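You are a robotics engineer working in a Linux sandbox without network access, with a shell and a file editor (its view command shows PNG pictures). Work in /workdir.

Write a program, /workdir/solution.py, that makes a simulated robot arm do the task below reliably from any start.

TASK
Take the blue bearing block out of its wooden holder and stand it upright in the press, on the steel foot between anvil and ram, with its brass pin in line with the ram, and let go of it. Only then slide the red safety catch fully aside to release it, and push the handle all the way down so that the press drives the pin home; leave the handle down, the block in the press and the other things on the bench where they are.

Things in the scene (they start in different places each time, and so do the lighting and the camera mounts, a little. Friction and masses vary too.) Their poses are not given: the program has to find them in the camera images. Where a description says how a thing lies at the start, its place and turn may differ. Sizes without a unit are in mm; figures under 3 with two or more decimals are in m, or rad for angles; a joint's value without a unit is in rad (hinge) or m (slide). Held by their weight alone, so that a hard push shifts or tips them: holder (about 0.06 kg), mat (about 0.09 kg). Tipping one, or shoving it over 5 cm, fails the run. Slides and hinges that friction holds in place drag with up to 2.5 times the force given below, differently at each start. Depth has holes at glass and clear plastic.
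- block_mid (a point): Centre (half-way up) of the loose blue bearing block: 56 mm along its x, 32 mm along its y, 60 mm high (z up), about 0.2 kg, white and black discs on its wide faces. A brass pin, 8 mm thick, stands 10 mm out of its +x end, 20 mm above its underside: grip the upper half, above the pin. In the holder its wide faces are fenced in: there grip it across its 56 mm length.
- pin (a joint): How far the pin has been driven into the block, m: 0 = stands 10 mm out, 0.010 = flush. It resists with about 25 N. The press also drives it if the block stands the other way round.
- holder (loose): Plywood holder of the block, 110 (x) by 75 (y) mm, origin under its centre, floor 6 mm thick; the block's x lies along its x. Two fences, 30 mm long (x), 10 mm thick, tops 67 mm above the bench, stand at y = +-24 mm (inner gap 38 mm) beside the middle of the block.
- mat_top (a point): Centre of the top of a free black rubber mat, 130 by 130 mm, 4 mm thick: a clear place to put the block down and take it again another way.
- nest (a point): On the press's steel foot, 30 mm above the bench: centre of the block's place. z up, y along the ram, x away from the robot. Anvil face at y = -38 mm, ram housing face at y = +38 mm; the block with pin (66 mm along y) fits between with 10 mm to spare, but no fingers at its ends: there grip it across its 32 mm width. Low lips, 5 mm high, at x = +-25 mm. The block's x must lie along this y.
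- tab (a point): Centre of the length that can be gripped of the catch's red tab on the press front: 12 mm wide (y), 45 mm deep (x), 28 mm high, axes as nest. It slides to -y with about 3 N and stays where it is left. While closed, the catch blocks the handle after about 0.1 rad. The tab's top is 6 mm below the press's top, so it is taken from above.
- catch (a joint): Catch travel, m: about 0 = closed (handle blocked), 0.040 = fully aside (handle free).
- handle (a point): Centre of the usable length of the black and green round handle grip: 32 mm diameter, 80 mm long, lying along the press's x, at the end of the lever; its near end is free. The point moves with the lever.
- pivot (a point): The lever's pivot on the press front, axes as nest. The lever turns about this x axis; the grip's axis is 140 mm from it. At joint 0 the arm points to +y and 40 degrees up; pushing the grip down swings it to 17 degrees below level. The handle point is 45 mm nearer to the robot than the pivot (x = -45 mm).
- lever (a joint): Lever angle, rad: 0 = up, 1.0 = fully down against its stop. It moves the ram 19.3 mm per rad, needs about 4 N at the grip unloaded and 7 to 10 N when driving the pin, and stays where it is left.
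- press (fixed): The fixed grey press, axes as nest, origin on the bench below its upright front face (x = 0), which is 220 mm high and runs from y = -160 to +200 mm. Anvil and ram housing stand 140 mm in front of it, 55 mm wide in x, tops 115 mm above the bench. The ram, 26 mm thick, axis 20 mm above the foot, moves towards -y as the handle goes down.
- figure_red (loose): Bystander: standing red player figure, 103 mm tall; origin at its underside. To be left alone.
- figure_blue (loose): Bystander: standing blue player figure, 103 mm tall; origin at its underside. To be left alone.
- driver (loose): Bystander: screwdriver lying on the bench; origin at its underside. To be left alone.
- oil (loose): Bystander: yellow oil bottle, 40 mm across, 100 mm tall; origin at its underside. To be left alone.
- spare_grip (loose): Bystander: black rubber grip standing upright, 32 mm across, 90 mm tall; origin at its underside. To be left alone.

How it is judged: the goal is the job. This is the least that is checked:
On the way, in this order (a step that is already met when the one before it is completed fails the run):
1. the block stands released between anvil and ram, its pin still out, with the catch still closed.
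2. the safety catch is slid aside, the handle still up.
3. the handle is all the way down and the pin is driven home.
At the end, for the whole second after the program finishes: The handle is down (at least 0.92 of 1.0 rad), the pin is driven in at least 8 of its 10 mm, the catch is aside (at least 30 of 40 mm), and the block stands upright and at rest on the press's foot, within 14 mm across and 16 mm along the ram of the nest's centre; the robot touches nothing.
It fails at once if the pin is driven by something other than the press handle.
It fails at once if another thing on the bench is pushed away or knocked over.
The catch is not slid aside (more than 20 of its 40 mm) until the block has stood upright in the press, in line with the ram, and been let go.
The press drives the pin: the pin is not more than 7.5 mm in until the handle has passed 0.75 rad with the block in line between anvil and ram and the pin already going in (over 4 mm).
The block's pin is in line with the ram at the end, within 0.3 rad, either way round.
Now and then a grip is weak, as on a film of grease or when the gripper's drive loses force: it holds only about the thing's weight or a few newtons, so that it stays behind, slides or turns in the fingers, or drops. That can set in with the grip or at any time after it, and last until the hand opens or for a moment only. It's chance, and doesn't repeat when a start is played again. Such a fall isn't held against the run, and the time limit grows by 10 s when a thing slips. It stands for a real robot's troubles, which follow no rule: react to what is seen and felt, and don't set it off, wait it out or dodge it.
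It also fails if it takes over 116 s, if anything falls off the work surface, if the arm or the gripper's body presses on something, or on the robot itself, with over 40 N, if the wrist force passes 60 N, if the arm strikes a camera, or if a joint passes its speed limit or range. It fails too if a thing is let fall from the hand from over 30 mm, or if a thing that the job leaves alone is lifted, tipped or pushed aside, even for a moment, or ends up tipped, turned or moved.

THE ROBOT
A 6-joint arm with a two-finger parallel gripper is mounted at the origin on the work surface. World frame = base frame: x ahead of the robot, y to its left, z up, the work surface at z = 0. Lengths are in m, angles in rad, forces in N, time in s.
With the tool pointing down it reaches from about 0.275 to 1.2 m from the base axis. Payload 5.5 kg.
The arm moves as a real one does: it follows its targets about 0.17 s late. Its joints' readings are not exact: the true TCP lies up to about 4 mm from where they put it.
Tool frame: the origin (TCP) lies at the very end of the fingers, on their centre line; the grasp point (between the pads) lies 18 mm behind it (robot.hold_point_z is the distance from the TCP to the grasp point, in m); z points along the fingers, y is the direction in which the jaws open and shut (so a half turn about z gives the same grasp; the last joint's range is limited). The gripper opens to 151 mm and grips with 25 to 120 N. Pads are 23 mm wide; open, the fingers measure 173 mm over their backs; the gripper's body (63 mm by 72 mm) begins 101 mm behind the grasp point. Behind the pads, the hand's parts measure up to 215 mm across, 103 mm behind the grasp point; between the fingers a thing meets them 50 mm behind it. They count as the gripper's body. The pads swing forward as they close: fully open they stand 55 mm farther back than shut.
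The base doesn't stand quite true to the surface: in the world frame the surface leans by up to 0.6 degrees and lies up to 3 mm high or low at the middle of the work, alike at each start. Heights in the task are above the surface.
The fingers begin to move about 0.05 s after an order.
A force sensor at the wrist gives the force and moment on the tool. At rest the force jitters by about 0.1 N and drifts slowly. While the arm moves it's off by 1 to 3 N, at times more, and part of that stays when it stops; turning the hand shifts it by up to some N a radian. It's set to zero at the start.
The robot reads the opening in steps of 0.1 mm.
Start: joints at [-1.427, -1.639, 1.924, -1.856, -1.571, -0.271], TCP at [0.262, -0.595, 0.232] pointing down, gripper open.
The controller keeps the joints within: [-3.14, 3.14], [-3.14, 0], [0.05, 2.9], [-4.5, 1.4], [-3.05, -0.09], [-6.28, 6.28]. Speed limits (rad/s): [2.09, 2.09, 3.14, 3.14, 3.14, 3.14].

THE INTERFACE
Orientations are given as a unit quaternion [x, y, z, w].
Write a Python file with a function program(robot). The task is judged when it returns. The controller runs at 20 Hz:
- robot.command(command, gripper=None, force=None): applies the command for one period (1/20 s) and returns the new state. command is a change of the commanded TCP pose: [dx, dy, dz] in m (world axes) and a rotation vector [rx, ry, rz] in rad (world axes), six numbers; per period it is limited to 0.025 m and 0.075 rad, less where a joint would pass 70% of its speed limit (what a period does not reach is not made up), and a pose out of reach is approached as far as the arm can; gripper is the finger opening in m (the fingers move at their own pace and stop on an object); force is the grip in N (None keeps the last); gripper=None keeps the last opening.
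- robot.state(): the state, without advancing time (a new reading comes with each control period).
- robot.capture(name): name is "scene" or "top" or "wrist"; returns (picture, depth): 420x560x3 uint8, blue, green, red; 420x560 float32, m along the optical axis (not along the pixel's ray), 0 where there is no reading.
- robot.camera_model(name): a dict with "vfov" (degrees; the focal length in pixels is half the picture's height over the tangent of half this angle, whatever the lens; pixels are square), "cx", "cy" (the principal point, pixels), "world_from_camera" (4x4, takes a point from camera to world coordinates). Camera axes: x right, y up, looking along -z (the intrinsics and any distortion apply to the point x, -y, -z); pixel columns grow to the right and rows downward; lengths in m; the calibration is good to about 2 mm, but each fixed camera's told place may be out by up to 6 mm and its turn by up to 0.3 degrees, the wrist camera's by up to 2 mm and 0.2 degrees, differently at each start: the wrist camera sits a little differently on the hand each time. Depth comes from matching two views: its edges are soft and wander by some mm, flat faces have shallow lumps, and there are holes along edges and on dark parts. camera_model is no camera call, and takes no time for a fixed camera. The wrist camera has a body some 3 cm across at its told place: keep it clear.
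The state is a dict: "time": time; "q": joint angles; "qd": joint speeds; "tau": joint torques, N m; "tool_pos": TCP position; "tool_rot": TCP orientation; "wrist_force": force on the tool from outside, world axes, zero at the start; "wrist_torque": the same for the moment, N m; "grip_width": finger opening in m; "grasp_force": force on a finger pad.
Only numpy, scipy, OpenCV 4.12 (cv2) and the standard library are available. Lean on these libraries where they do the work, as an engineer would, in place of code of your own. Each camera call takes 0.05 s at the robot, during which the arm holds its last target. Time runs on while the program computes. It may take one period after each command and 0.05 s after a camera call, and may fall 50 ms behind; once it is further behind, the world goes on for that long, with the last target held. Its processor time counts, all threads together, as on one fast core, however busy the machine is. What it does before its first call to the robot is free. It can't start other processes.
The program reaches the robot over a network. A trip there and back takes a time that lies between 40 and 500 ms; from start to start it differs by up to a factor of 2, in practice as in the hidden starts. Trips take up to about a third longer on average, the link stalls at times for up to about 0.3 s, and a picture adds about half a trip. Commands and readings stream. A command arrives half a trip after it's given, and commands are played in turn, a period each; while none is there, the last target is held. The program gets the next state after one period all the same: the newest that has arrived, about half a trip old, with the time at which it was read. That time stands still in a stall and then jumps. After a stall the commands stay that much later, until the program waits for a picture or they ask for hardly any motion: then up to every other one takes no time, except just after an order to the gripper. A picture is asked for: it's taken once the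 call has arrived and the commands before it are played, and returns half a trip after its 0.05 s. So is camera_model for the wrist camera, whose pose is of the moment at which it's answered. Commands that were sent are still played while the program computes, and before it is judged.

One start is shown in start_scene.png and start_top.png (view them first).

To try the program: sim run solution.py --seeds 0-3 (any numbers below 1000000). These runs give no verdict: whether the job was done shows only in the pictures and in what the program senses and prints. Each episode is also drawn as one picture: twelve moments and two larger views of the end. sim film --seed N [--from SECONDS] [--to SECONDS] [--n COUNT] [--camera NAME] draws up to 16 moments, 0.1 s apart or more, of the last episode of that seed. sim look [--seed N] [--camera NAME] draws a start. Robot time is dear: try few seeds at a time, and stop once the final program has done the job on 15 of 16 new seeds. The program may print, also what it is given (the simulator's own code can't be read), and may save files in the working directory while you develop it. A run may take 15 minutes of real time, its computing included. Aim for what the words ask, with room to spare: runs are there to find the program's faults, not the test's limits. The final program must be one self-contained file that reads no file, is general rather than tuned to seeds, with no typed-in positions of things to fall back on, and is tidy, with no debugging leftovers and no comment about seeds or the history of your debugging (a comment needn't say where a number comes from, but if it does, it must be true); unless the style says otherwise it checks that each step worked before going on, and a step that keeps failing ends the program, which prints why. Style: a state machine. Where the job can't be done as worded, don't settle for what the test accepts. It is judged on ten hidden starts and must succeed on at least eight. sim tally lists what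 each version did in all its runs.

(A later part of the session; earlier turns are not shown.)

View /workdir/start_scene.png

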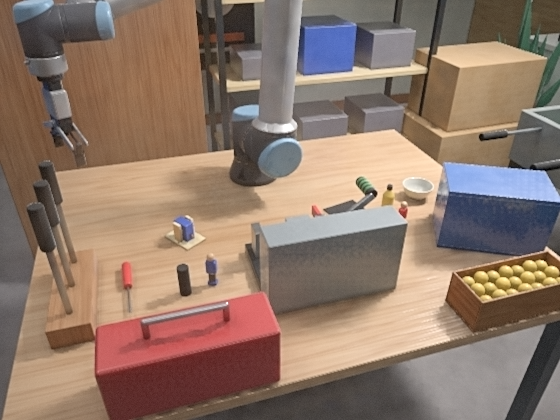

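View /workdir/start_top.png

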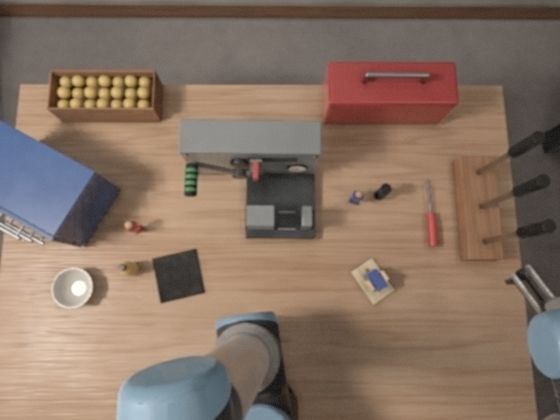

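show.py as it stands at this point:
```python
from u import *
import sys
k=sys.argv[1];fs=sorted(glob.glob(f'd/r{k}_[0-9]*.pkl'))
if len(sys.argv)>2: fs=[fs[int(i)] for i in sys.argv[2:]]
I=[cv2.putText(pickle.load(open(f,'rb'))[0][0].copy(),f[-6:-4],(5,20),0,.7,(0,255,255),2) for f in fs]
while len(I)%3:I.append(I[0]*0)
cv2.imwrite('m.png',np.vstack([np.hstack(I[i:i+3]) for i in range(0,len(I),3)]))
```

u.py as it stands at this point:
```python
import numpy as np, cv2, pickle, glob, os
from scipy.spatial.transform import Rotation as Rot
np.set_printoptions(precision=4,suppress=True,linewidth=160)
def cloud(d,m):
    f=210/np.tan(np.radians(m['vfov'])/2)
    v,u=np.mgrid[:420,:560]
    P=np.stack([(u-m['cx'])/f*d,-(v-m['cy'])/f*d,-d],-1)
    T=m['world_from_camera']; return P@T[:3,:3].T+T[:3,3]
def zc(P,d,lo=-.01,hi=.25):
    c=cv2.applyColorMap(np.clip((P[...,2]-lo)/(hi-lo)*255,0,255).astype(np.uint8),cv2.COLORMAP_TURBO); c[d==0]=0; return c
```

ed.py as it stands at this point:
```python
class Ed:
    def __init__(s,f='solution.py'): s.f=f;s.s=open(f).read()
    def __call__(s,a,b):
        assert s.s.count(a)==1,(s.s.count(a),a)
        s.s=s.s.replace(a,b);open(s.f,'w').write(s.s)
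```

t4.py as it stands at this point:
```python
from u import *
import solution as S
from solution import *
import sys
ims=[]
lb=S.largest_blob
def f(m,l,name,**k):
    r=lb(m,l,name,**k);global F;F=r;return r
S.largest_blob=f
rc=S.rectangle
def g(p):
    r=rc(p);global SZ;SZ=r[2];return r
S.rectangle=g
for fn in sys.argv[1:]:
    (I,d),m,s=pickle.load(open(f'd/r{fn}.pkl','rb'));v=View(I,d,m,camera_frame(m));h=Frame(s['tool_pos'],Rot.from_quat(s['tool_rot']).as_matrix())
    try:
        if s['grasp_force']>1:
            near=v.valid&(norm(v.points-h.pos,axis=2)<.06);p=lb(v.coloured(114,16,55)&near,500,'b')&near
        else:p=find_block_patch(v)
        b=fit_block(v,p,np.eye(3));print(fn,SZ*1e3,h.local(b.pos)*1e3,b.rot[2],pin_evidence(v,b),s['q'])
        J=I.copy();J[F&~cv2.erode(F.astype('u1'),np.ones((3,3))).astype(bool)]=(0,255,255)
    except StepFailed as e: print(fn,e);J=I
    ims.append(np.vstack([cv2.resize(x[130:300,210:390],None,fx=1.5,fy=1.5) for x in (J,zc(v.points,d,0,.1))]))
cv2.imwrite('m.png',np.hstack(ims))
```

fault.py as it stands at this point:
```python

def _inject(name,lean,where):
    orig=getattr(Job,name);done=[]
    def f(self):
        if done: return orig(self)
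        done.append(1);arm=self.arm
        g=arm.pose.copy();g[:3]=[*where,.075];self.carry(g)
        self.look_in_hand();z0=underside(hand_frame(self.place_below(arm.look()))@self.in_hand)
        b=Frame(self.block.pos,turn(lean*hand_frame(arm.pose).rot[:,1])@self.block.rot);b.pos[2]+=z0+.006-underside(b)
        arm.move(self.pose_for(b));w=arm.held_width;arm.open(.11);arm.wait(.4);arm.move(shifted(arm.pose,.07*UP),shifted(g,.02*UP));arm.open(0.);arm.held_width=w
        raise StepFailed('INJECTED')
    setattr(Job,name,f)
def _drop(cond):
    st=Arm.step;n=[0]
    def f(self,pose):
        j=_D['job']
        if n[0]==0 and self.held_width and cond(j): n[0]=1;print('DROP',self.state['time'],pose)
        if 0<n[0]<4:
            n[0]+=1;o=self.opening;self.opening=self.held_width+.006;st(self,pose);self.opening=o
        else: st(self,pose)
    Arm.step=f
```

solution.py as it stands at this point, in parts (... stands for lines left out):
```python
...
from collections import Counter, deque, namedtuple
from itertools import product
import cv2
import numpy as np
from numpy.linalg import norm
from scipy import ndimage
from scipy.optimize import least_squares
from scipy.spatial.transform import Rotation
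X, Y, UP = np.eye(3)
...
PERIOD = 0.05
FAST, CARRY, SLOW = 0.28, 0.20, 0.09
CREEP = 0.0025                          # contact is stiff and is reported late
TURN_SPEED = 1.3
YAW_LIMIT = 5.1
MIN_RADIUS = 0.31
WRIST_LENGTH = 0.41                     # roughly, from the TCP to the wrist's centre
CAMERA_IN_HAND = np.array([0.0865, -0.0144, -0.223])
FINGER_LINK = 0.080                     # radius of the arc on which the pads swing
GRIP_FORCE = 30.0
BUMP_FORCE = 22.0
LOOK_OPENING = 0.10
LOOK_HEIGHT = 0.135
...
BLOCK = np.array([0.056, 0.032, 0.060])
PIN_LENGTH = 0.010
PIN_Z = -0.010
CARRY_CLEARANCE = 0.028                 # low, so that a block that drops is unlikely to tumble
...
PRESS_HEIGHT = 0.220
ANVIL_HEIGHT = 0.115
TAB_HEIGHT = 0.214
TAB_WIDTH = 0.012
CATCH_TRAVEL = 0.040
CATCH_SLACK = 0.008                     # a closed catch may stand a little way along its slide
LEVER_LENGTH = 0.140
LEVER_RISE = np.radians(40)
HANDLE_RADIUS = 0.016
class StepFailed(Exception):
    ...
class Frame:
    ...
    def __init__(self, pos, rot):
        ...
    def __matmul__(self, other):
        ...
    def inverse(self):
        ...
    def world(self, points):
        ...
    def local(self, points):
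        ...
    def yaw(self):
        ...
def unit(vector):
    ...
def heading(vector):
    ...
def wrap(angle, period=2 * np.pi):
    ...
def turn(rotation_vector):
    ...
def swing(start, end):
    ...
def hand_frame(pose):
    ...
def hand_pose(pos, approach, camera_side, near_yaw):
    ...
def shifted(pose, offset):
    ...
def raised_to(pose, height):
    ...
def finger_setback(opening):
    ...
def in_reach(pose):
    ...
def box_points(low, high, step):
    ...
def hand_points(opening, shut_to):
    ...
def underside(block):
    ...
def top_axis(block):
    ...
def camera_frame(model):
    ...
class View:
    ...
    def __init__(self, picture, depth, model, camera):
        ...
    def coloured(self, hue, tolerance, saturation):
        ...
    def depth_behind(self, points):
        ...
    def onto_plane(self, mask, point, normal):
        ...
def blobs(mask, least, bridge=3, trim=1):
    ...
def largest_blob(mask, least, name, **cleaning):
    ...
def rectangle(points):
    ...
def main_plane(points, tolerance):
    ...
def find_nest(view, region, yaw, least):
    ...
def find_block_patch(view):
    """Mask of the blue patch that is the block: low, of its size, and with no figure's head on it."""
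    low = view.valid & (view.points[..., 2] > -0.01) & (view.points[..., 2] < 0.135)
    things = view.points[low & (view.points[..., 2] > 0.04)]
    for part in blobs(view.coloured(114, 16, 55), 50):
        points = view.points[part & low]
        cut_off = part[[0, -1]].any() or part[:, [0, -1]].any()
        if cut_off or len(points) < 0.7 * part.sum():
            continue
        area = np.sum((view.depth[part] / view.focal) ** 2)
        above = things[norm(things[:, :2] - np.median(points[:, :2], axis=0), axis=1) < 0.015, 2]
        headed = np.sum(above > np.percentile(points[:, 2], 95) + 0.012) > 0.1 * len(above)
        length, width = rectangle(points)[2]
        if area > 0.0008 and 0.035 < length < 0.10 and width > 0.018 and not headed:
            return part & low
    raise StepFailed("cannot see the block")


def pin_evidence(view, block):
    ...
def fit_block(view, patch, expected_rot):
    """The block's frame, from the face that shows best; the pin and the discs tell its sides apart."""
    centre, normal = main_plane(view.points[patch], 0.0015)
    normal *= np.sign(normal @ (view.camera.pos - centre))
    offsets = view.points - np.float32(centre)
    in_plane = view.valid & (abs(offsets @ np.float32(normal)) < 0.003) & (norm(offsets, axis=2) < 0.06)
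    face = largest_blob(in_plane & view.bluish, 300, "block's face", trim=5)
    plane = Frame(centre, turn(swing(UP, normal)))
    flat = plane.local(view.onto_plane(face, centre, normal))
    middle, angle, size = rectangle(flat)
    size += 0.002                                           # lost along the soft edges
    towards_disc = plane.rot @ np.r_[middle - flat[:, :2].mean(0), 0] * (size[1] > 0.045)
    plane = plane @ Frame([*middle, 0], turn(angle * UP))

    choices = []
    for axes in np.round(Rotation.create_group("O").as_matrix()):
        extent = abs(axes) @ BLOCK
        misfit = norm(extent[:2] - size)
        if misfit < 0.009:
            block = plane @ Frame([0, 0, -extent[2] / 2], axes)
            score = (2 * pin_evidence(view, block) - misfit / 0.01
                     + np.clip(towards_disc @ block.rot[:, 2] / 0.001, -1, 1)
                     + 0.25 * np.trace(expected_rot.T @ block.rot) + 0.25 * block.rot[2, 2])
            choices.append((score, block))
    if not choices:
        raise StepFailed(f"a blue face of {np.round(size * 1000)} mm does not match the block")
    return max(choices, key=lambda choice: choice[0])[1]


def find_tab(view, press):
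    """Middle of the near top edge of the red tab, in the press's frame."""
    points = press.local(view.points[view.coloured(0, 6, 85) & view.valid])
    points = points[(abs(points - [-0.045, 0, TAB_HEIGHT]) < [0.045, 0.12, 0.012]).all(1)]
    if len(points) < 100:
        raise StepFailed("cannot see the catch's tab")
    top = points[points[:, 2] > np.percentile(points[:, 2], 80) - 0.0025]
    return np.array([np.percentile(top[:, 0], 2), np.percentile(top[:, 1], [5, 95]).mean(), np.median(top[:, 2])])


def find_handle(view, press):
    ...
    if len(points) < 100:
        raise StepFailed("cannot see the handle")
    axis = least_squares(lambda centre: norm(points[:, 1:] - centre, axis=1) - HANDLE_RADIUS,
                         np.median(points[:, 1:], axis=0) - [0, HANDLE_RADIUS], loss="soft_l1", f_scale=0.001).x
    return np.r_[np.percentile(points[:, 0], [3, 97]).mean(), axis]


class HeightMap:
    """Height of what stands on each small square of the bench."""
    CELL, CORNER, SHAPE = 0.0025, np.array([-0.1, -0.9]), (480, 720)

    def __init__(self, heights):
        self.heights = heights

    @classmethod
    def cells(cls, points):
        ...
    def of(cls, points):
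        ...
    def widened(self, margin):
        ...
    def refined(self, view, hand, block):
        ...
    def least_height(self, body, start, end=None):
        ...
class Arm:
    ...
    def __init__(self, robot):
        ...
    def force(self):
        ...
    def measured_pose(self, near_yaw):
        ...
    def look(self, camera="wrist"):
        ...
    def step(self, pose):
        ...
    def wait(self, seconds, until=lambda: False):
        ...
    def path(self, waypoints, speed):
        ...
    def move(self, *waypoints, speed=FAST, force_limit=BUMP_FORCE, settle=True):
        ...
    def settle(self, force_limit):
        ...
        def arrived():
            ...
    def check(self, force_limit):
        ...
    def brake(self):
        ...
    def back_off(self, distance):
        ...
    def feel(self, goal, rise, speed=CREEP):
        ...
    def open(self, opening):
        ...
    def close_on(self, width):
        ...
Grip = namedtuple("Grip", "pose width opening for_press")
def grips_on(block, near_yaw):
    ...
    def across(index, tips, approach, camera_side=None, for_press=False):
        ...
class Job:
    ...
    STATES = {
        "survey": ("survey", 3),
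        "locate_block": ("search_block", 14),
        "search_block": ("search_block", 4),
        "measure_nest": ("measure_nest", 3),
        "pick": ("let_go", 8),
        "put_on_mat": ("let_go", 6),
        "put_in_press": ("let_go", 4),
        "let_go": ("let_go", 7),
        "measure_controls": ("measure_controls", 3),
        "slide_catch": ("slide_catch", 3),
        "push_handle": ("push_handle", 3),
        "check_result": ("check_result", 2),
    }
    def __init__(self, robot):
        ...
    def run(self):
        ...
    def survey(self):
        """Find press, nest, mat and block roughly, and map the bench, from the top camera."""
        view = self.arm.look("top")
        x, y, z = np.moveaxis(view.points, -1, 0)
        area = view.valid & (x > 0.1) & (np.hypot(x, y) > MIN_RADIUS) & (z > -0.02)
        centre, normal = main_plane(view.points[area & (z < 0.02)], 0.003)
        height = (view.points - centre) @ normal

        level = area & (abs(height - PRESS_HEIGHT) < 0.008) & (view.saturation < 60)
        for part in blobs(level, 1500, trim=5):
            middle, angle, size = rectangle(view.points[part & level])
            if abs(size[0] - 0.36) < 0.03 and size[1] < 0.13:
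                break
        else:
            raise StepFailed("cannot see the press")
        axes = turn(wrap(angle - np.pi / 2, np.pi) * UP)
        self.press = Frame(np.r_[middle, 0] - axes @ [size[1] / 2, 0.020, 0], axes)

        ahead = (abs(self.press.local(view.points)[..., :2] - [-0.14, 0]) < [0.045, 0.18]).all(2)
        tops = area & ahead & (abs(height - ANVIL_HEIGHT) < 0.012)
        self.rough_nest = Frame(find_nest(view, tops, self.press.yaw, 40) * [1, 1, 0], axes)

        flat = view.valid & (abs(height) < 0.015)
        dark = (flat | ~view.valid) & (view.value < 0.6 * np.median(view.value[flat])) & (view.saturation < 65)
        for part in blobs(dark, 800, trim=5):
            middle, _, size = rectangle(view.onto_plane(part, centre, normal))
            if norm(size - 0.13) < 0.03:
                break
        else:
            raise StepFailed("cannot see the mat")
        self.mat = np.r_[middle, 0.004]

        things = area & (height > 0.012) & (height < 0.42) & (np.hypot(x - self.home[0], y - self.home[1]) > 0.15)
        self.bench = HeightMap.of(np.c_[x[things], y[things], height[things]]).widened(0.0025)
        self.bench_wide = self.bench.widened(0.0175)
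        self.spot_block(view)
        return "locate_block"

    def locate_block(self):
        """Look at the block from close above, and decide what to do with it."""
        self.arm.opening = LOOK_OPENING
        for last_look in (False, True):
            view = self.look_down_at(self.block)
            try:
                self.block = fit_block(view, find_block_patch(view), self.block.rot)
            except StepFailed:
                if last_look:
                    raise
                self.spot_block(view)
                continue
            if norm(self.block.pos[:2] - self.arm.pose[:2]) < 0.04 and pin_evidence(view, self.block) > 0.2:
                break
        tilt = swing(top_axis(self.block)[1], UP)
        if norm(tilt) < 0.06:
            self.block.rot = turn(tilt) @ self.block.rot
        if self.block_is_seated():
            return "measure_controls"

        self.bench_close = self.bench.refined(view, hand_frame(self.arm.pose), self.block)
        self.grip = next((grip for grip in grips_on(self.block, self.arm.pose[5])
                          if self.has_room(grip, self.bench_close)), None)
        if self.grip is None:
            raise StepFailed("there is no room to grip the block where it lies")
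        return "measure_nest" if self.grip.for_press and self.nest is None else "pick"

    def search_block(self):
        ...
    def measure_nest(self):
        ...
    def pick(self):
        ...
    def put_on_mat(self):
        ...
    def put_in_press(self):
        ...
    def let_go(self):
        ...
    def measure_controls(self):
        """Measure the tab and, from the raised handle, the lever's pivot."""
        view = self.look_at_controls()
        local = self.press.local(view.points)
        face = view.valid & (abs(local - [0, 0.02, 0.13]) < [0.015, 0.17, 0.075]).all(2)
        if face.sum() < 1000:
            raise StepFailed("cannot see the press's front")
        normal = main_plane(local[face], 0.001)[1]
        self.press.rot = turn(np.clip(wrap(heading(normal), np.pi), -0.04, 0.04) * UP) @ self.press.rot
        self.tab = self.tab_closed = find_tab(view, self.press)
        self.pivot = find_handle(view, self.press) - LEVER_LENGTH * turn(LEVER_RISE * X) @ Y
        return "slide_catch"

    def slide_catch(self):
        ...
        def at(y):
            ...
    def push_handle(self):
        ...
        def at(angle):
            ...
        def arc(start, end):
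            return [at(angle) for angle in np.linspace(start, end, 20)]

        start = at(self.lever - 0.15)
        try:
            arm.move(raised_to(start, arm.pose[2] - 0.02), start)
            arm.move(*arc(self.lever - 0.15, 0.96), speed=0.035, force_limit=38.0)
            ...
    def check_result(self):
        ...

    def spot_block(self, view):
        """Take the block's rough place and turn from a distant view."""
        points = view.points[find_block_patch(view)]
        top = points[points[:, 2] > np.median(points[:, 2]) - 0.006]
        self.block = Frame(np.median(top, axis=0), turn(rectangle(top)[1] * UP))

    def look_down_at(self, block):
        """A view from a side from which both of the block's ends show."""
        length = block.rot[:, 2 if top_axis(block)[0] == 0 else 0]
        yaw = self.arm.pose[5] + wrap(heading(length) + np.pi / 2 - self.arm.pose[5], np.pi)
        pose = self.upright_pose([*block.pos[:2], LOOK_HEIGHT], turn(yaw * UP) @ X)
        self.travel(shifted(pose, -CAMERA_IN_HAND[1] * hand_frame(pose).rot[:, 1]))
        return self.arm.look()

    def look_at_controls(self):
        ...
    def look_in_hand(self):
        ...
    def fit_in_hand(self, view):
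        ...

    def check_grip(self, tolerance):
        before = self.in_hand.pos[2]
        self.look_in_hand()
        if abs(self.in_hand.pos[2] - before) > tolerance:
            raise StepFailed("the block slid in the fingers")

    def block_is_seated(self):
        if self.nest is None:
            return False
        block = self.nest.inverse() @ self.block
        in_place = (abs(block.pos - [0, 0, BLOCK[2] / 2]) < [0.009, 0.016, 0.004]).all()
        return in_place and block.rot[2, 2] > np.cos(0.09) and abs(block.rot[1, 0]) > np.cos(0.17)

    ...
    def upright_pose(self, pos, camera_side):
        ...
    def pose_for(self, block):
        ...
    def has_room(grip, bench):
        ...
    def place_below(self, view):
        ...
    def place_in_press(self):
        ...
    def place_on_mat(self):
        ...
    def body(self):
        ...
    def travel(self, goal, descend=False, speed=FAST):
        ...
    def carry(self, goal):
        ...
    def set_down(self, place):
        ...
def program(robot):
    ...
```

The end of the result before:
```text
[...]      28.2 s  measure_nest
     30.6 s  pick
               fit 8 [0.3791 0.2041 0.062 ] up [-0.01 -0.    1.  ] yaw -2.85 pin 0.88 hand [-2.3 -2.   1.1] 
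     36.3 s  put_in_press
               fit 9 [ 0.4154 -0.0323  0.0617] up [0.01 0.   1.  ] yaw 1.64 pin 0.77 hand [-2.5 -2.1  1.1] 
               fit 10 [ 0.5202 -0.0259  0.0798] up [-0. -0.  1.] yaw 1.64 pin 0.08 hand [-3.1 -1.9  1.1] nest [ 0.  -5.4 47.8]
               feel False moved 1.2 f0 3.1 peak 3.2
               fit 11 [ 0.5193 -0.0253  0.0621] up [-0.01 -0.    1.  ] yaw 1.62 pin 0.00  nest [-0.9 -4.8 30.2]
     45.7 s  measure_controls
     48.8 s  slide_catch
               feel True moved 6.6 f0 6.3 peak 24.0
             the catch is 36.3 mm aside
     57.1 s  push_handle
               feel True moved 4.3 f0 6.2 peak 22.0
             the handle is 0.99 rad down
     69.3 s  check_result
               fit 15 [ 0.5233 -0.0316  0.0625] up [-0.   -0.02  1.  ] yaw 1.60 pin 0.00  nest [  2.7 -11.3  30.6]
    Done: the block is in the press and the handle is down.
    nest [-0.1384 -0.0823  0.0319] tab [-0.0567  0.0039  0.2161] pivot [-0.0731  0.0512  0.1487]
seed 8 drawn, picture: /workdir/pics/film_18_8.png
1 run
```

```bash
cd /workdir; sed -i 's/v.coloured(114,16,55)&near/v.bluish\&near/' t4.py; python3 t4.py 13496_{10,11}; sed -i 's/arm.open(.11)/arm.open(.07)/; s/z0+.006/z0+.004/' fault.py
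(cat solution.py hook.py fault.py; echo "_inject('put_in_press',1.05,(.36,.02))") > f1.py
(cat solution.py hook.py fault.py; echo "_inject('put_in_press',-1.0,(.37,-.05))") > f2.py
sim run f1.py --seeds 6; sim run f2.py --seeds 9
```

```text
13496_10 [61.4013 55.9241] [ 3.6516 -1.2131 -0.023 ] [ 0.0079 -0.0017 -1.    ] 0.0 [ 0.6773 -1.4696  2.3003 -2.225  -2.3369  4.9922]
13496_11 [61.6996 56.8862] [ 7.8452 -1.6248  2.1009] [-0.0089 -0.066   0.9978] 0.875 [ 0.6773 -1.4382  2.313  -2.2691 -2.3374  4.9919]
seed 6: ran (97.92 s, 0.42 s of it while the program computed)
  peaks (forces smoothed over 0.04 s; joint_speed as a share of its limit): {'wrist_N': 24.12, 'joint_speed': 0.7}
  printed:
      0.0 s  survey
    key 47158
      0.5 s  locate_block
               fit 1 [ 0.5106 -0.268   0.0395] up [ 0.   -0.01  1.  ] yaw -0.21 pin 0.77  
      3.5 s  pick
               fit 2 [ 0.5115 -0.2683  0.0669] up [0.01 0.   1.  ] yaw -0.22 pin 0.00 hand [ 0.2 -1.  -1.5] 
      7.7 s  put_on_mat
               fit 3 [0.3594 0.2386 0.0618] up [ 0. -0.  1.] yaw 1.36 pin 0.00 hand [-0.4 -1.2 -1.5] 
               feel False moved 1.1 f0 2.3 peak 2.5
     16.9 s  locate_block
               fit 4 [0.3593 0.2387 0.0349] up [-0. -0.  1.] yaw 1.39 pin 0.98  
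     18.5 s  measure_nest
     21.7 s  pick
               fit 6 [0.3579 0.2375 0.0623] up [-0.01 -0.    1.  ] yaw 1.39 pin 0.94 hand [-1.4 -1.1  1. ] 
     27.2 s  put_in_press
               fit 7 [0.3587 0.019  0.074 ] up [-0.01  0.    1.  ] yaw 1.39 pin 0.96 hand [-1.2 -1.1  1. ] 
     35.2 s  put_in_press failed: INJECTED
     35.2 s  let_go
     36.4 s  locate_block
               fit 9 [ 0.3557 -0.0054  0.0301] up [ 1.   -0.01  0.01] yaw 2.33 pin 0.98  
     39.2 s  pick
               fit 10 [ 0.3536 -0.0068  0.0555] up [1.   0.   0.01] yaw 1.27 pin 1.00 hand [-3.  -1.8 -1.1] 
     44.8 s  put_on_mat
               fit 11 [0.3584 0.2374 0.0621] up [0.   0.04 1.  ] yaw 2.14 pin 0.56 hand [-3.1 -3.7 -1.3] 
               feel False moved 0.8 f0 2.2 peak 2.5
     53.2 s  locate_block
               fit 12 [0.3618 0.2379 0.0349] up [-0.01 -0.    1.  ] yaw 2.14 pin 0.88  
     56.0 s  pick
               fit 13 [0.36   0.2382 0.0625] up [-0.01  0.01  1.  ] yaw 2.13 pin 1.00 hand [ 1.2 -1.4  0.8] 
     61.3 s  put_in_press
               fit 14 [ 0.3787 -0.0443  0.0623] up [-0.  0.  1.] yaw 1.55 pin 0.98 hand [ 1.3 -1.4  0.8] 
               fit 15 [ 0.4836 -0.0466  0.0801] up [ 0.   -0.01  1.  ] yaw 1.59 pin 0.08 hand [ 1.  -1.5  0.9] nest [-0.1 -5.2 47.9]
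               feel False moved 1.0 f0 2.8 peak 2.7
               fit 16 [ 0.4835 -0.0467  0.0625] up [-0.01 -0.    1.  ] yaw 1.54 pin 0.00  nest [-0.2 -5.3 30.3]
     70.8 s  measure_controls
     73.8 s  slide_catch
               feel True moved 9.2 f0 5.2 peak 21.4
             the catch is 38.3 mm aside
     82.9 s  push_handle
               feel True moved 2.2 f0 7.0 peak 24.8
             the handle is 0.97 rad down
     94.6 s  check_result
               fit 20 [ 0.4853 -0.0521  0.0627] up [-0.01  0.01  1.  ] yaw 1.52 pin 0.00  nest [  1.7 -10.7  30.5]
    Done: the block is in the press and the handle is down.
    nest [-0.136  -0.0842  0.0322] tab [-0.0552  0.004   0.2168] pivot [-0.0716  0.0521  0.1456]
seed 6 drawn, picture: /workdir/pics/film_19_6.png
1 run
seed 9: ran (105.91 s, 0.42 s of it while the program computed)
  peaks (forces smoothed over 0.04 s; joint_speed as a share of its limit): {'wrist_N': 25.95, 'joint_speed': 0.65}
  printed:
      0.0 s  survey
    key 52056
      0.6 s  locate_block
               fit 1 [ 0.4993 -0.2676  0.0398] up [-0.  0.  1.] yaw 0.61 pin 1.00  
      3.4 s  pick
               fit 2 [ 0.5005 -0.2681  0.0668] up [ 0. -0.  1.] yaw 0.63 pin 0.00 hand [ 1.  -0.7 -1.1] 
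      7.7 s  put_on_mat
               fit 3 [0.4233 0.2391 0.0619] up [-0.01 -0.    1.  ] yaw 1.66 pin 0.00 hand [ 1.  -0.6 -1.1] 
               feel False moved 1.0 f0 2.1 peak 2.2
     16.5 s  locate_block
               fit 4 [0.4224 0.2388 0.0356] up [-0.01 -0.    1.  ] yaw 1.66 pin 0.81  
     18.0 s  measure_nest
     21.3 s  pick
               fit 6 [0.4216 0.2392 0.0626] up [-0.01  0.    1.  ] yaw 1.66 pin 0.94 hand [ 0.5 -0.8  1.4] 
     26.9 s  put_in_press
               fit 7 [ 0.3694 -0.0498  0.0737] up [-0.01 -0.    1.  ] yaw 1.66 pin 1.00 hand [ 0.3 -0.6  1.3] 
     35.5 s  put_in_press failed: INJECTED
     35.5 s  let_go
     36.8 s  locate_block
     39.5 s  locate_block failed: cannot see the block
     39.5 s  search_block
     42.8 s  locate_block
               fit 11 [ 0.3169 -0.0336  0.0185] up [-0.   -1.   -0.01] yaw 0.17 pin 0.94  
     46.1 s  pick
               fit 12 [ 0.3174 -0.0312  0.0444] up [ 0.01 -1.   -0.01] yaw 0.18 pin 0.92 hand [ 2.6 -0.8 -0.9] 
     51.7 s  put_on_mat
               fit 13 [0.4228 0.2332 0.0602] up [0.01 0.04 1.  ] yaw -0.05 pin 0.25 hand [ 8.2 -0.8 -4.1] 
               feel False moved 1.0 f0 2.6 peak 2.4
     58.3 s  locate_block
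               fit 14 [0.4256 0.2352 0.0357] up [0.01 0.   1.  ] yaw -0.06 pin 0.88  
     60.5 s  pick
               fit 15 [0.4257 0.2358 0.0627] up [0.   0.01 1.  ] yaw -0.06 pin 1.00 hand [ 0.1 -0.6  1.3] 
     65.8 s  put_in_press
               fit 16 [ 0.4229 -0.0824  0.0634] up [0. 0. 1.] yaw 1.63 pin 1.00 hand [ 0.4 -0.8  1.3] 
               fit 17 [ 0.5276 -0.0768  0.0814] up [-0.   -0.01  1.  ] yaw 1.63 pin 0.00 hand [-0.1 -1.   1.3] nest [-0.3 -5.5 47.9]
               feel False moved 1.0 f0 2.5 peak 2.4
               fit 18 [ 0.5276 -0.0763  0.0632] up [-0.01 -0.01  1.  ] yaw 1.63 pin 0.00  nest [-0.2 -4.9 29.7]
     76.3 s  measure_controls
     79.6 s  slide_catch
               feel True moved 6.8 f0 6.0 peak 22.7
             the catch is 34.7 mm aside
     88.3 s  push_handle
               feel True moved 7.4 f0 6.8 peak 26.2
             the handle is 1.00 rad down
    102.4 s  check_result
               fit 22 [ 0.5281 -0.083   0.064 ] up [-0.01 -0.01  1.  ] yaw 1.63 pin 0.00  nest [ -0.1 -11.7  30.4]
    Done: the block is in the press and the handle is down.
    nest [-0.1465 -0.0877  0.0335] tab [-0.0673 -0.0026  0.2175] pivot [-0.0832  0.0439  0.152 ]
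seed 9 drawn, picture: /workdir/pics/film_20_9.png
1 run
```

```bash
cd /workdir; python3 show.py 52056 9 10 11 13 19 22; cat > t5.py <<'E'
from u import *
from solution import *
class R:
    def __init__(s,k): s.o=pickle.load(open(f'd/r{k}_00.pkl','rb'))
    def state(s): return s.o[2]
    def capture(s,n): return s.o[0]
    def camera_model(s,n): return s.o[1]
if __name__=='__main__':
  for k,n in [(35478,10),(4615,10),(70153,10),(38124,10),(68681,10),(61278,12),(47158,17),(52056,19)]:
    j=Job(R(k));j.survey();(I,d),m,s=pickle.load(open(f'd/r{k}_{n}.pkl','rb'));v=View(I,d,m,camera_frame(m));j.look_at_controls=lambda:v;j.measure_controls()
    h=find_handle(v,j.press);F=Frame([0,*h[1:]],turn(LEVER_RISE*X));q=F.local(j.press.local(v.points[v.solid]));q=q[(abs(q-[-.035,-.065,.01])<[.012,.04,.015]).all(1)]
    c,nn=main_plane(q,.001);a=np.arctan2(nn[1],nn[2]);p=h-.14*turn((LEVER_RISE-a)*X)@Y
    print(k,len(q),c,nn,round(a,3),'old',j.pivot[2]-j.tab[2],'new',p[2]-j.tab[2],j.lever)
E
python3 t5.py
```

View /workdir/m.png

```text
35478 1024 [-0.0365 -0.0612  0.0118] [-0.0407  0.0397  0.9984] 0.04 old -0.06836539156349927 new -0.06402916981005127 0.0
4615 990 [-0.0303 -0.0623  0.0104] [-0.0509  0.012   0.9986] 0.012 old -0.06520516769184526 new -0.06390618369510498 0.0
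70153 1020 [-0.0384 -0.0612  0.012 ] [-0.1137  0.0404  0.9927] 0.041 old -0.06771392100811388 new -0.06327973987108307 0.0
38124 1004 [-0.0338 -0.063   0.0112] [-0.0678  0.0178  0.9975] 0.018 old -0.06704315550166065 new -0.0651176205861623 0.0
68681 985 [-0.0302 -0.0627  0.0117] [-0.0472  0.0241  0.9986] 0.024 old -0.06741340455547346 new -0.0647983119851997 0.0
61278 1023 [-0.0322 -0.0623  0.0116] [-0.0987  0.037   0.9944] 0.037 old -0.06733640274984404 new -0.06329202818917976 0.0
47158 1024 [-0.03   -0.0621  0.0139] [-0.0428  0.0679  0.9968] 0.068 old -0.07120209397469518 new -0.06370507991122268 0.0
52056 805 [-0.0421 -0.0617  0.0104] [-0.0512  0.0193  0.9985] 0.019 old -0.06547210309891247 new -0.06338208803719833 0.0
```

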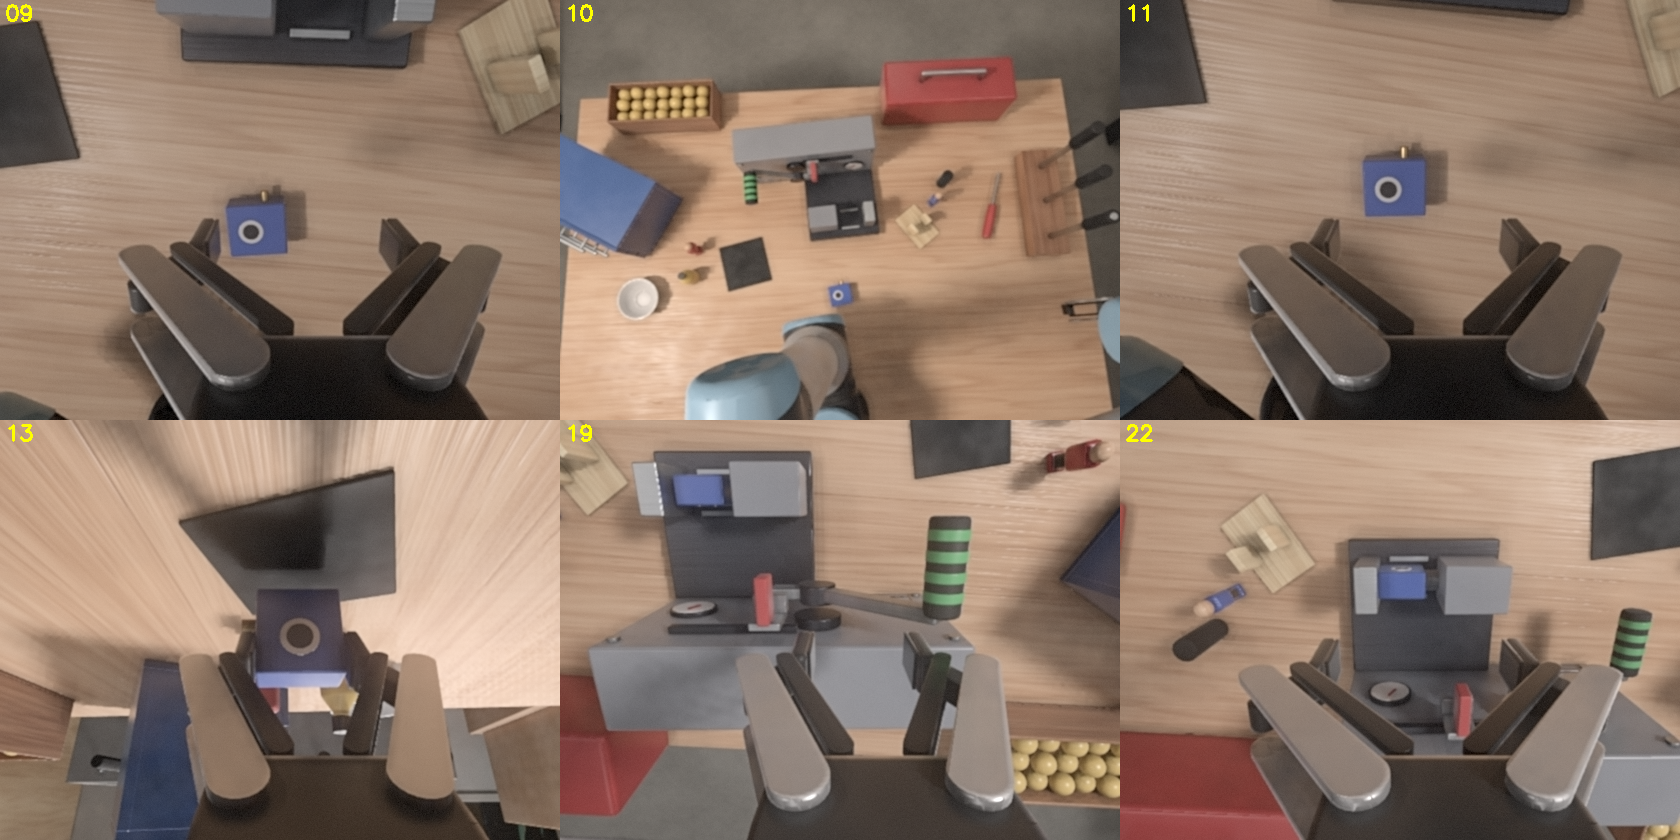

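```bash
cd /workdir; cat > t6.py <<'E'
from u import *
from solution import *
import sys
for fn in sys.argv[1:]:
    (I,d),m,s=pickle.load(open(fn,'rb'));view=View(I,d,m,camera_frame(m))
    low = view.valid & (view.points[..., 2] > -0.01) & (view.points[..., 2] < 0.135)
    things = view.points[low]
    for part in blobs(view.coloured(114, 16, 55), 25):
        points = view.points[part & low]
        if part[[0, -1]].any() or part[:, [0, -1]].any() or len(points) < 0.7 * part.sum(): continue
        above = things[norm(things[:, :2] - np.median(points[:, :2], axis=0), axis=1) < 0.015, 2]
        print(fn,part.sum(),'area %.0f'%(1e6*np.sum((view.depth[part] / view.focal) ** 2)),rectangle(points)[2],np.sum(above > np.percentile(points[:, 2], 95) + 0.012),len(above),np.median(points,0),np.median(view.saturation[part]))
E
python3 t6.py d/r52056_{09,01,22}.pkl d/r*_00.pkl d/r*_01.pkl
```

```text
d/r52056_09.pkl 2255 area 2320 [0.0573 0.0532] 1 648 [ 0.322  -0.0373  0.0344] 96.0
d/r52056_01.pkl 2028 area 1464 [0.052  0.0294] 0 955 [ 0.4999 -0.2683  0.0698] 80.0
d/r52056_22.pkl 1451 area 2073 [0.0612 0.0488] 0 494 [ 0.5283 -0.0811  0.0936] 106.0
d/r52056_22.pkl 233 area 361 [0.0168 0.0078] 166 984 [ 0.5633 -0.3051  0.0805] 67.0
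d/r13496_00.pkl 184 area 1370 [0.0507 0.0282] 0 96 [ 0.4211 -0.3665  0.063 ] 95.0
d/r35478_00.pkl 186 area 1334 [0.0492 0.0289] 0 97 [ 0.4479 -0.2462  0.0635] 95.0
d/r38124_00.pkl 184 area 1352 [0.052  0.0283] 0 95 [ 0.399  -0.2967  0.0686] 98.5
d/r4615_00.pkl 183 area 1392 [0.0517 0.0279] 0 93 [ 0.4577 -0.3139  0.059 ] 92.0
d/r47158_00.pkl 116 area 862 [0.0452 0.0216] 0 93 [ 0.5094 -0.2658  0.0717] 67.0
d/r52056_00.pkl 157 area 1209 [0.047  0.0291] 0 88 [ 0.5051 -0.2637  0.0646] 90.0
d/r61278_00.pkl 183 area 1354 [0.0489 0.0295] 0 98 [ 0.4408 -0.326   0.0724] 97.0
d/r68681_00.pkl 210 area 1527 [0.0527 0.0318] 0 93 [ 0.4381 -0.2697  0.064 ] 104.5
d/r70153_00.pkl 188 area 1432 [0.0552 0.0291] 0 92 [ 0.4683 -0.3216  0.0682] 107.0
d/r7800_00.pkl 207 area 1542 [0.0579 0.0295] 0 94 [ 0.434  -0.3218  0.0632] 109.0
d/r7800_00.pkl 131 area 1018 [0.0778 0.0061] 106 288 [0.574  0.4429 0.0461] 58.0
d/r13496_01.pkl 2246 area 1662 [0.055 0.033] 0 947 [ 0.429  -0.3721  0.067 ] 111.0
d/r35478_01.pkl 2270 area 1656 [0.0548 0.0341] 0 957 [ 0.4448 -0.2481  0.0683] 102.0
d/r35478_01.pkl 388 area 204 [0.0202 0.0105] 562 2210 [ 0.5605 -0.3141  0.0837] 102.0
d/r35478_01.pkl 167 area 134 [0.0186 0.0079] 1464 2226 [ 0.5615 -0.3142  0.0159] 88.0
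d/r38124_01.pkl 2247 area 1646 [0.0536 0.0358] 0 938 [ 0.4012 -0.2968  0.0682] 102.0
d/r38124_01.pkl 494 area 412 [0.0288 0.0209] 349 2085 [ 0.6005 -0.2724  0.082 ] 85.0
d/r38124_01.pkl 142 area 168 [0.025 0.012] 1714 2172 [ 0.6021 -0.2704  0.0142] 80.5
d/r4615_01.pkl 2267 area 1612 [0.0539 0.0328] 0 971 [ 0.4661 -0.3262  0.069 ] 102.0
d/r47158_01.pkl 2333 area 1682 [0.0543 0.0355] 0 942 [ 0.5112 -0.268   0.0694] 120.0
d/r47158_01.pkl 505 area 312 [0.0298 0.0177] 506 2084 [ 0.5929 -0.3286  0.0831] 89.0
d/r47158_01.pkl 193 area 177 [0.027  0.0138] 1514 2195 [ 0.5961 -0.3319  0.0157] 80.0
d/r52056_01.pkl 2028 area 1464 [0.052  0.0294] 0 955 [ 0.4999 -0.2683  0.0698] 80.0
d/r61278_01.pkl 2367 area 1725 [0.0563 0.0333] 0 963 [ 0.4446 -0.3285  0.0688] 125.0
d/r61278_01.pkl 309 area 221 [0.032  0.0244] 275 1130 [ 0.5977 -0.2862  0.0834] 106.0
d/r68681_01.pkl 2326 area 1695 [0.0552 0.0347] 0 956 [ 0.4408 -0.2686  0.0691] 119.0
d/r68681_01.pkl 297 area 157 [0.0206 0.0108] 602 2257 [ 0.5597 -0.3167  0.0843] 112.0
d/r68681_01.pkl 168 area 137 [0.0261 0.0138] 1594 2365 [ 0.5607 -0.3212  0.0154] 79.0
d/r68681_01.pkl 35 area 18 [0.0101 0.0025] 390 1373 [ 0.5757 -0.3292  0.084 ] 79.0
d/r70153_01.pkl 2331 area 1672 [0.0548 0.0339] 0 946 [ 0.4653 -0.3262  0.069 ] 113.0
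d/r7800_01.pkl 2331 area 1711 [0.0556 0.0338] 0 949 [ 0.4376 -0.3273  0.0672] 117.0
```

```bash
cd /workdir; python3 - <<'E'
from ed import *
rep=Ed()
a=rep.s.index("    low = view.valid & (view.points[..., 2] > -0.01)");b=rep.s.index('    raise StepFailed("cannot see the block")')
rep(rep.s[a:b],'''    low = view.valid & (view.points[..., 2] > -0.01) & (view.points[..., 2] < 0.135)
    things = view.points[low & (view.points[..., 2] > 0.015)]
    for saturation in (55, 35, 18):                         # glare washes the colour out
        for part in blobs(view.coloured(116, 18, saturation), 50):
            points = view.points[part & low]
            cut_off = part[[0, -1]].any() or part[:, [0, -1]].any()
            if cut_off or len(points) < 0.7 * part.sum() or not 0.02 < np.median(points[:, 2]) < 0.107:
                continue
            area = np.sum((view.depth[part] / view.focal) ** 2)
            length, width = rectangle(points)[2]
            above = things[norm(things[:, :2] - np.median(points[:, :2], axis=0), axis=1) < 0.015, 2]
            headed = np.sum(above > np.percentile(points[:, 2], 95) + 0.012) > 0.1 * len(above)
            if area > 0.0008 and 0.035 < length < 0.10 and width > 0.018 and not headed:
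                return part & low
''')
rep('''    face = largest_blob(in_plane & view.bluish,''','''    glare = (view.value > 215) & (view.saturation < 25)
    face = largest_blob(in_plane & (view.bluish | glare),''')
rep('''        dark = (flat | ~view.valid) & (view.value < 0.6 * np.median(view.value[flat])) & (view.saturation < 65)
        for part in blobs(dark, 800, trim=5):
''','''        shade = view.value / np.median(view.value[flat])
        black = ((shade < 0.6) & (view.saturation < 65)) | ((shade < 0.9) & (view.saturation < 40))
        for part in blobs(black & (flat | ~view.valid), 800, trim=5):
''')
rep('''    points = press.local(view.points[view.coloured(0, 6, 85) & view.valid])
    points = points[(abs(points - [-0.045, 0, TAB_HEIGHT]) < [0.045, 0.12, 0.012]).all(1)]
    if len(points) < 100:
        raise StepFailed("cannot see the catch's tab")
''','''    points = press.local(view.points)
    near = (abs(points - [-0.045, 0, TAB_HEIGHT]) < [0.045, 0.12, 0.012]).all(2)
    red = view.coloured(0, 6, 65) & view.valid & near
    points = points[largest_blob(red, 100, "catch's tab", trim=3) & red]
''')
rep('''class HeightMap:
''','''def find_raised_lever(view, press, handle):
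    """Angle of the nearly raised lever, from the slope of its arm."""
    raised = press @ Frame(handle, turn(LEVER_RISE * X))
    points = raised.local(view.points[view.solid])
    points = points[(abs(points - [0.042, -0.065, 0.01]) < [0.012, 0.04, 0.015]).all(1)]
    if len(points) < 100:
        raise StepFailed("cannot see the lever's arm")
    normal = main_plane(points, 0.001)[1]
    return np.clip(np.arctan2(normal[1], normal[2]), 0, 0.1)


class HeightMap:
''')
rep('''        self.pivot = find_handle(view, self.press) - LEVER_LENGTH * turn(LEVER_RISE * X) @ Y
''','''        handle = find_handle(view, self.press)
        self.lever = find_raised_lever(view, self.press, handle)
        self.pivot = handle - LEVER_LENGTH * turn((LEVER_RISE - self.lever) * X) @ Y
''')
rep("Measure the tab and, from the raised handle, the lever's pivot.","Measure the press's turn, the tab, and the lever with the centre of its handle's arc.")
rep("view = self.look_down_at(self.block)","view = self.look_down_at(self.block, other_side=last_look and self.is_over_block())")
rep("if norm(self.block.pos[:2] - self.arm.pose[:2]) < 0.04 and pin_evidence(view, self.block) > 0.2:","if self.block_is_seated() or (self.is_over_block() and pin_evidence(view, self.block) > 0.1):")
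rep("def look_down_at(self, block):","def look_down_at(self, block, other_side):")
rep("turn(yaw * UP) @ X)","turn((yaw + np.pi * other_side) * UP) @ X)")
rep('''    def block_is_seated(self):
''','''    def is_over_block(self):
        return norm(self.block.pos[:2] - self.arm.pose[:2]) < 0.045

    def block_is_seated(self):
''')
rep("arc(self.lever - 0.15, 0.96)","arc(self.lever - 0.15, 0.97)")
E
cat > probe.py <<'E'
import pickle
def program(robot):
    c=robot.capture('top');pickle.dump((c,robot.camera_model('top'),robot.state()),open(f'/workdir/d/rs{int(c[0].sum())%100000}_00.pkl','wb'))
E
sim run probe.py --seeds 100-129 | tail -1; python3 t5.py | awk '{print $1,$NF}'; cat > t7.py <<'E'
from t5 import *
for f in sorted(glob.glob('d/r*_00.pkl')):
    k=f[3:-7];j=Job(R(k))
    try: j.survey();print(k,j.press.pos[:2],round(j.press.yaw,2),j.press.local(j.rough_nest.pos)[:2],j.mat[:2],j.block.pos,round(wrap(j.block.yaw,np.pi),2))
    except StepFailed as e: print(k,'FAIL',e)
E
python3 t7.py; python3 t4.py 52056_09
```

```text
30 run
35478 0.03977908843503532
4615 0.012051522936925562
70153 0.040663373776573135
38124 0.017822025584915215
68681 0.027447508657194045
61278 0.03714097077270837
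47158 0.06910485117370395
52056 0.019404193196685966
13496 [0.701  0.0706] -0.11 [-0.1382 -0.0829] [0.4627 0.2435] [ 0.4208 -0.3664  0.063 ] -0.6
35478 [ 0.7138 -0.0282] -0.12 [-0.1408 -0.0775] [0.4455 0.1042] [ 0.4476 -0.2462  0.0636] 0.34
38124 [ 0.6645 -0.0403] 0.02 [-0.1398 -0.0793] [0.3629 0.2235] [ 0.3988 -0.2965  0.0688] -0.37
4615 [0.6912 0.0279] 0.11 [-0.1409 -0.0774] [0.4331 0.1651] [ 0.4581 -0.314   0.0591] -0.13
47158 [0.6226 0.038 ] -0.02 [-0.1409 -0.0793] [0.36   0.2384] [ 0.5094 -0.2658  0.0717] -0.26
52056 [0.6685 0.025 ] 0.06 [-0.1397 -0.0827] [0.4234 0.2392] [ 0.5057 -0.2632  0.0647] 0.61
61278 [0.6529 0.0703] 0.07 [-0.1403 -0.0804] [0.3768 0.2049] [ 0.4408 -0.326   0.0724] -0.22
68681 [0.6906 0.0702] -0.06 [-0.1404 -0.0779] [0.386  0.1862] [ 0.4379 -0.2689  0.0645] 0.44
70153 [0.6913 0.0433] -0.1 [-0.14   -0.0792] [0.4415 0.1867] [ 0.4677 -0.3208  0.0684] -0.65
7800 [0.6629 0.0048] -0.05 [-0.1401 -0.08  ] [0.3611 0.2516] [ 0.4331 -0.3211  0.0632] -0.63
s10944 FAIL cannot see the mat
s12642 FAIL cannot see the mat
s1550 FAIL cannot see the mat
s2242 [0.6347 0.0401] 0.1 [-0.14   -0.0803] [0.4208 0.2019] [ 0.4595 -0.3351  0.0668] -0.23
s26714 [0.673 0.027] -0.01 [-0.1386 -0.0831] [0.4153 0.153 ] [ 0.4882 -0.3077  0.0609] -0.43
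s27709 [0.6483 0.0883] 0.0 [-0.14   -0.0839] [0.4089 0.2264] [ 0.379  -0.2491  0.0615] 0.31
s32289 [0.6511 0.088 ] 0.12 [-0.1414 -0.0808] [0.3664 0.2297] [ 0.4433 -0.3324  0.0631] 0.64
s33807 FAIL cannot see the mat
s34923 [0.6727 0.0969] -0.11 [-0.1394 -0.0808] [0.4343 0.2299] [ 0.4388 -0.3415  0.0624] -0.29
s38003 [ 0.6471 -0.0083] -0.03 [-0.1397 -0.0773] [0.4683 0.2001] [ 0.4266 -0.3775  0.0673] 0.48
s39786 [0.6561 0.0261] -0.08 [-0.1395 -0.0825] [0.3992 0.2278] [ 0.4183 -0.4035  0.0681] 0.52
s39950 FAIL cannot see the mat
s42353 [0.7002 0.0322] -0.01 [-0.1383 -0.0822] [0.4317 0.1828] [ 0.4112 -0.3681  0.0641] -0.06
s46620 [0.6746 0.0149] 0.05 [-0.1392 -0.0814] [0.4313 0.1818] [ 0.3939 -0.3157  0.0667] -0.06
s49328 [0.6474 0.0238] 0.05 [-0.1375 -0.0824] [0.443  0.1497] [ 0.475  -0.3254  0.0692] 0.02
s51841 [0.6422 0.0812] -0.04 [-0.1405 -0.0809] [0.375  0.1784] [ 0.4289 -0.3027  0.0619] 0.06
s55997 [ 0.6468 -0.0258] 0.02 [-0.1397 -0.078 ] [0.4354 0.1125] [ 0.375  -0.3426  0.0693] -0.39
s66165 [ 0.6811 -0.0379] 0.04 [-0.1402 -0.0799] [0.4279 0.2104] [ 0.4767 -0.2743  0.0687] -0.01
s67733 [0.6181 0.0503] 0.08 [-0.1398 -0.0804] [0.3709 0.2771] [ 0.4213 -0.274   0.0624] 0.36
s71148 [0.6624 0.0402] -0.08 [-0.1395 -0.0788] [0.4283 0.1983] [ 0.4169 -0.318   0.0649] -0.21
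s73953 FAIL cannot see the mat
s80292 [0.7097 0.0554] 0.1 [-0.1411 -0.0795] [0.4559 0.2208] [ 0.4774 -0.3177  0.0617] -0.02
s81202 FAIL cannot see the mat
s82018 [0.6757 0.0193] -0.03 [-0.1403 -0.079 ] [0.3865 0.2115] [ 0.4665 -0.3027  0.066 ] -0.16
s88853 [ 0.6998 -0.0138] -0.08 [-0.1375 -0.0815] [0.4129 0.1775] [ 0.3772 -0.3162  0.0656] -0.47
s90292 [0.7145 0.0451] -0.01 [-0.1398 -0.0787] [0.4465 0.2102] [ 0.4284 -0.2854  0.0663] 0.65
s92219 [0.6908 0.0449] -0.09 [-0.1395 -0.0826] [0.4051 0.152 ] [ 0.4106 -0.3078  0.0649] -0.76
s94092 [0.6885 0.0101] 0.06 [-0.1415 -0.0789] [0.4188 0.151 ] [ 0.4279 -0.3702  0.0587] 0.56
s97829 [0.6366 0.0228] 0.03 [-0.1388 -0.0815] [0.386  0.2073] [ 0.4602 -0.3443  0.0656] 0.69
s99118 FAIL cannot see the mat
52056_09 [59.6424 56.6322] [-49.9132 -36.1953 125.3366] [ 0.0053 -1.     -0.0027] 0.9791666666666666 [-0.6523 -2.1538  2.4182 -1.8352 -1.5708 -0.7456]
```

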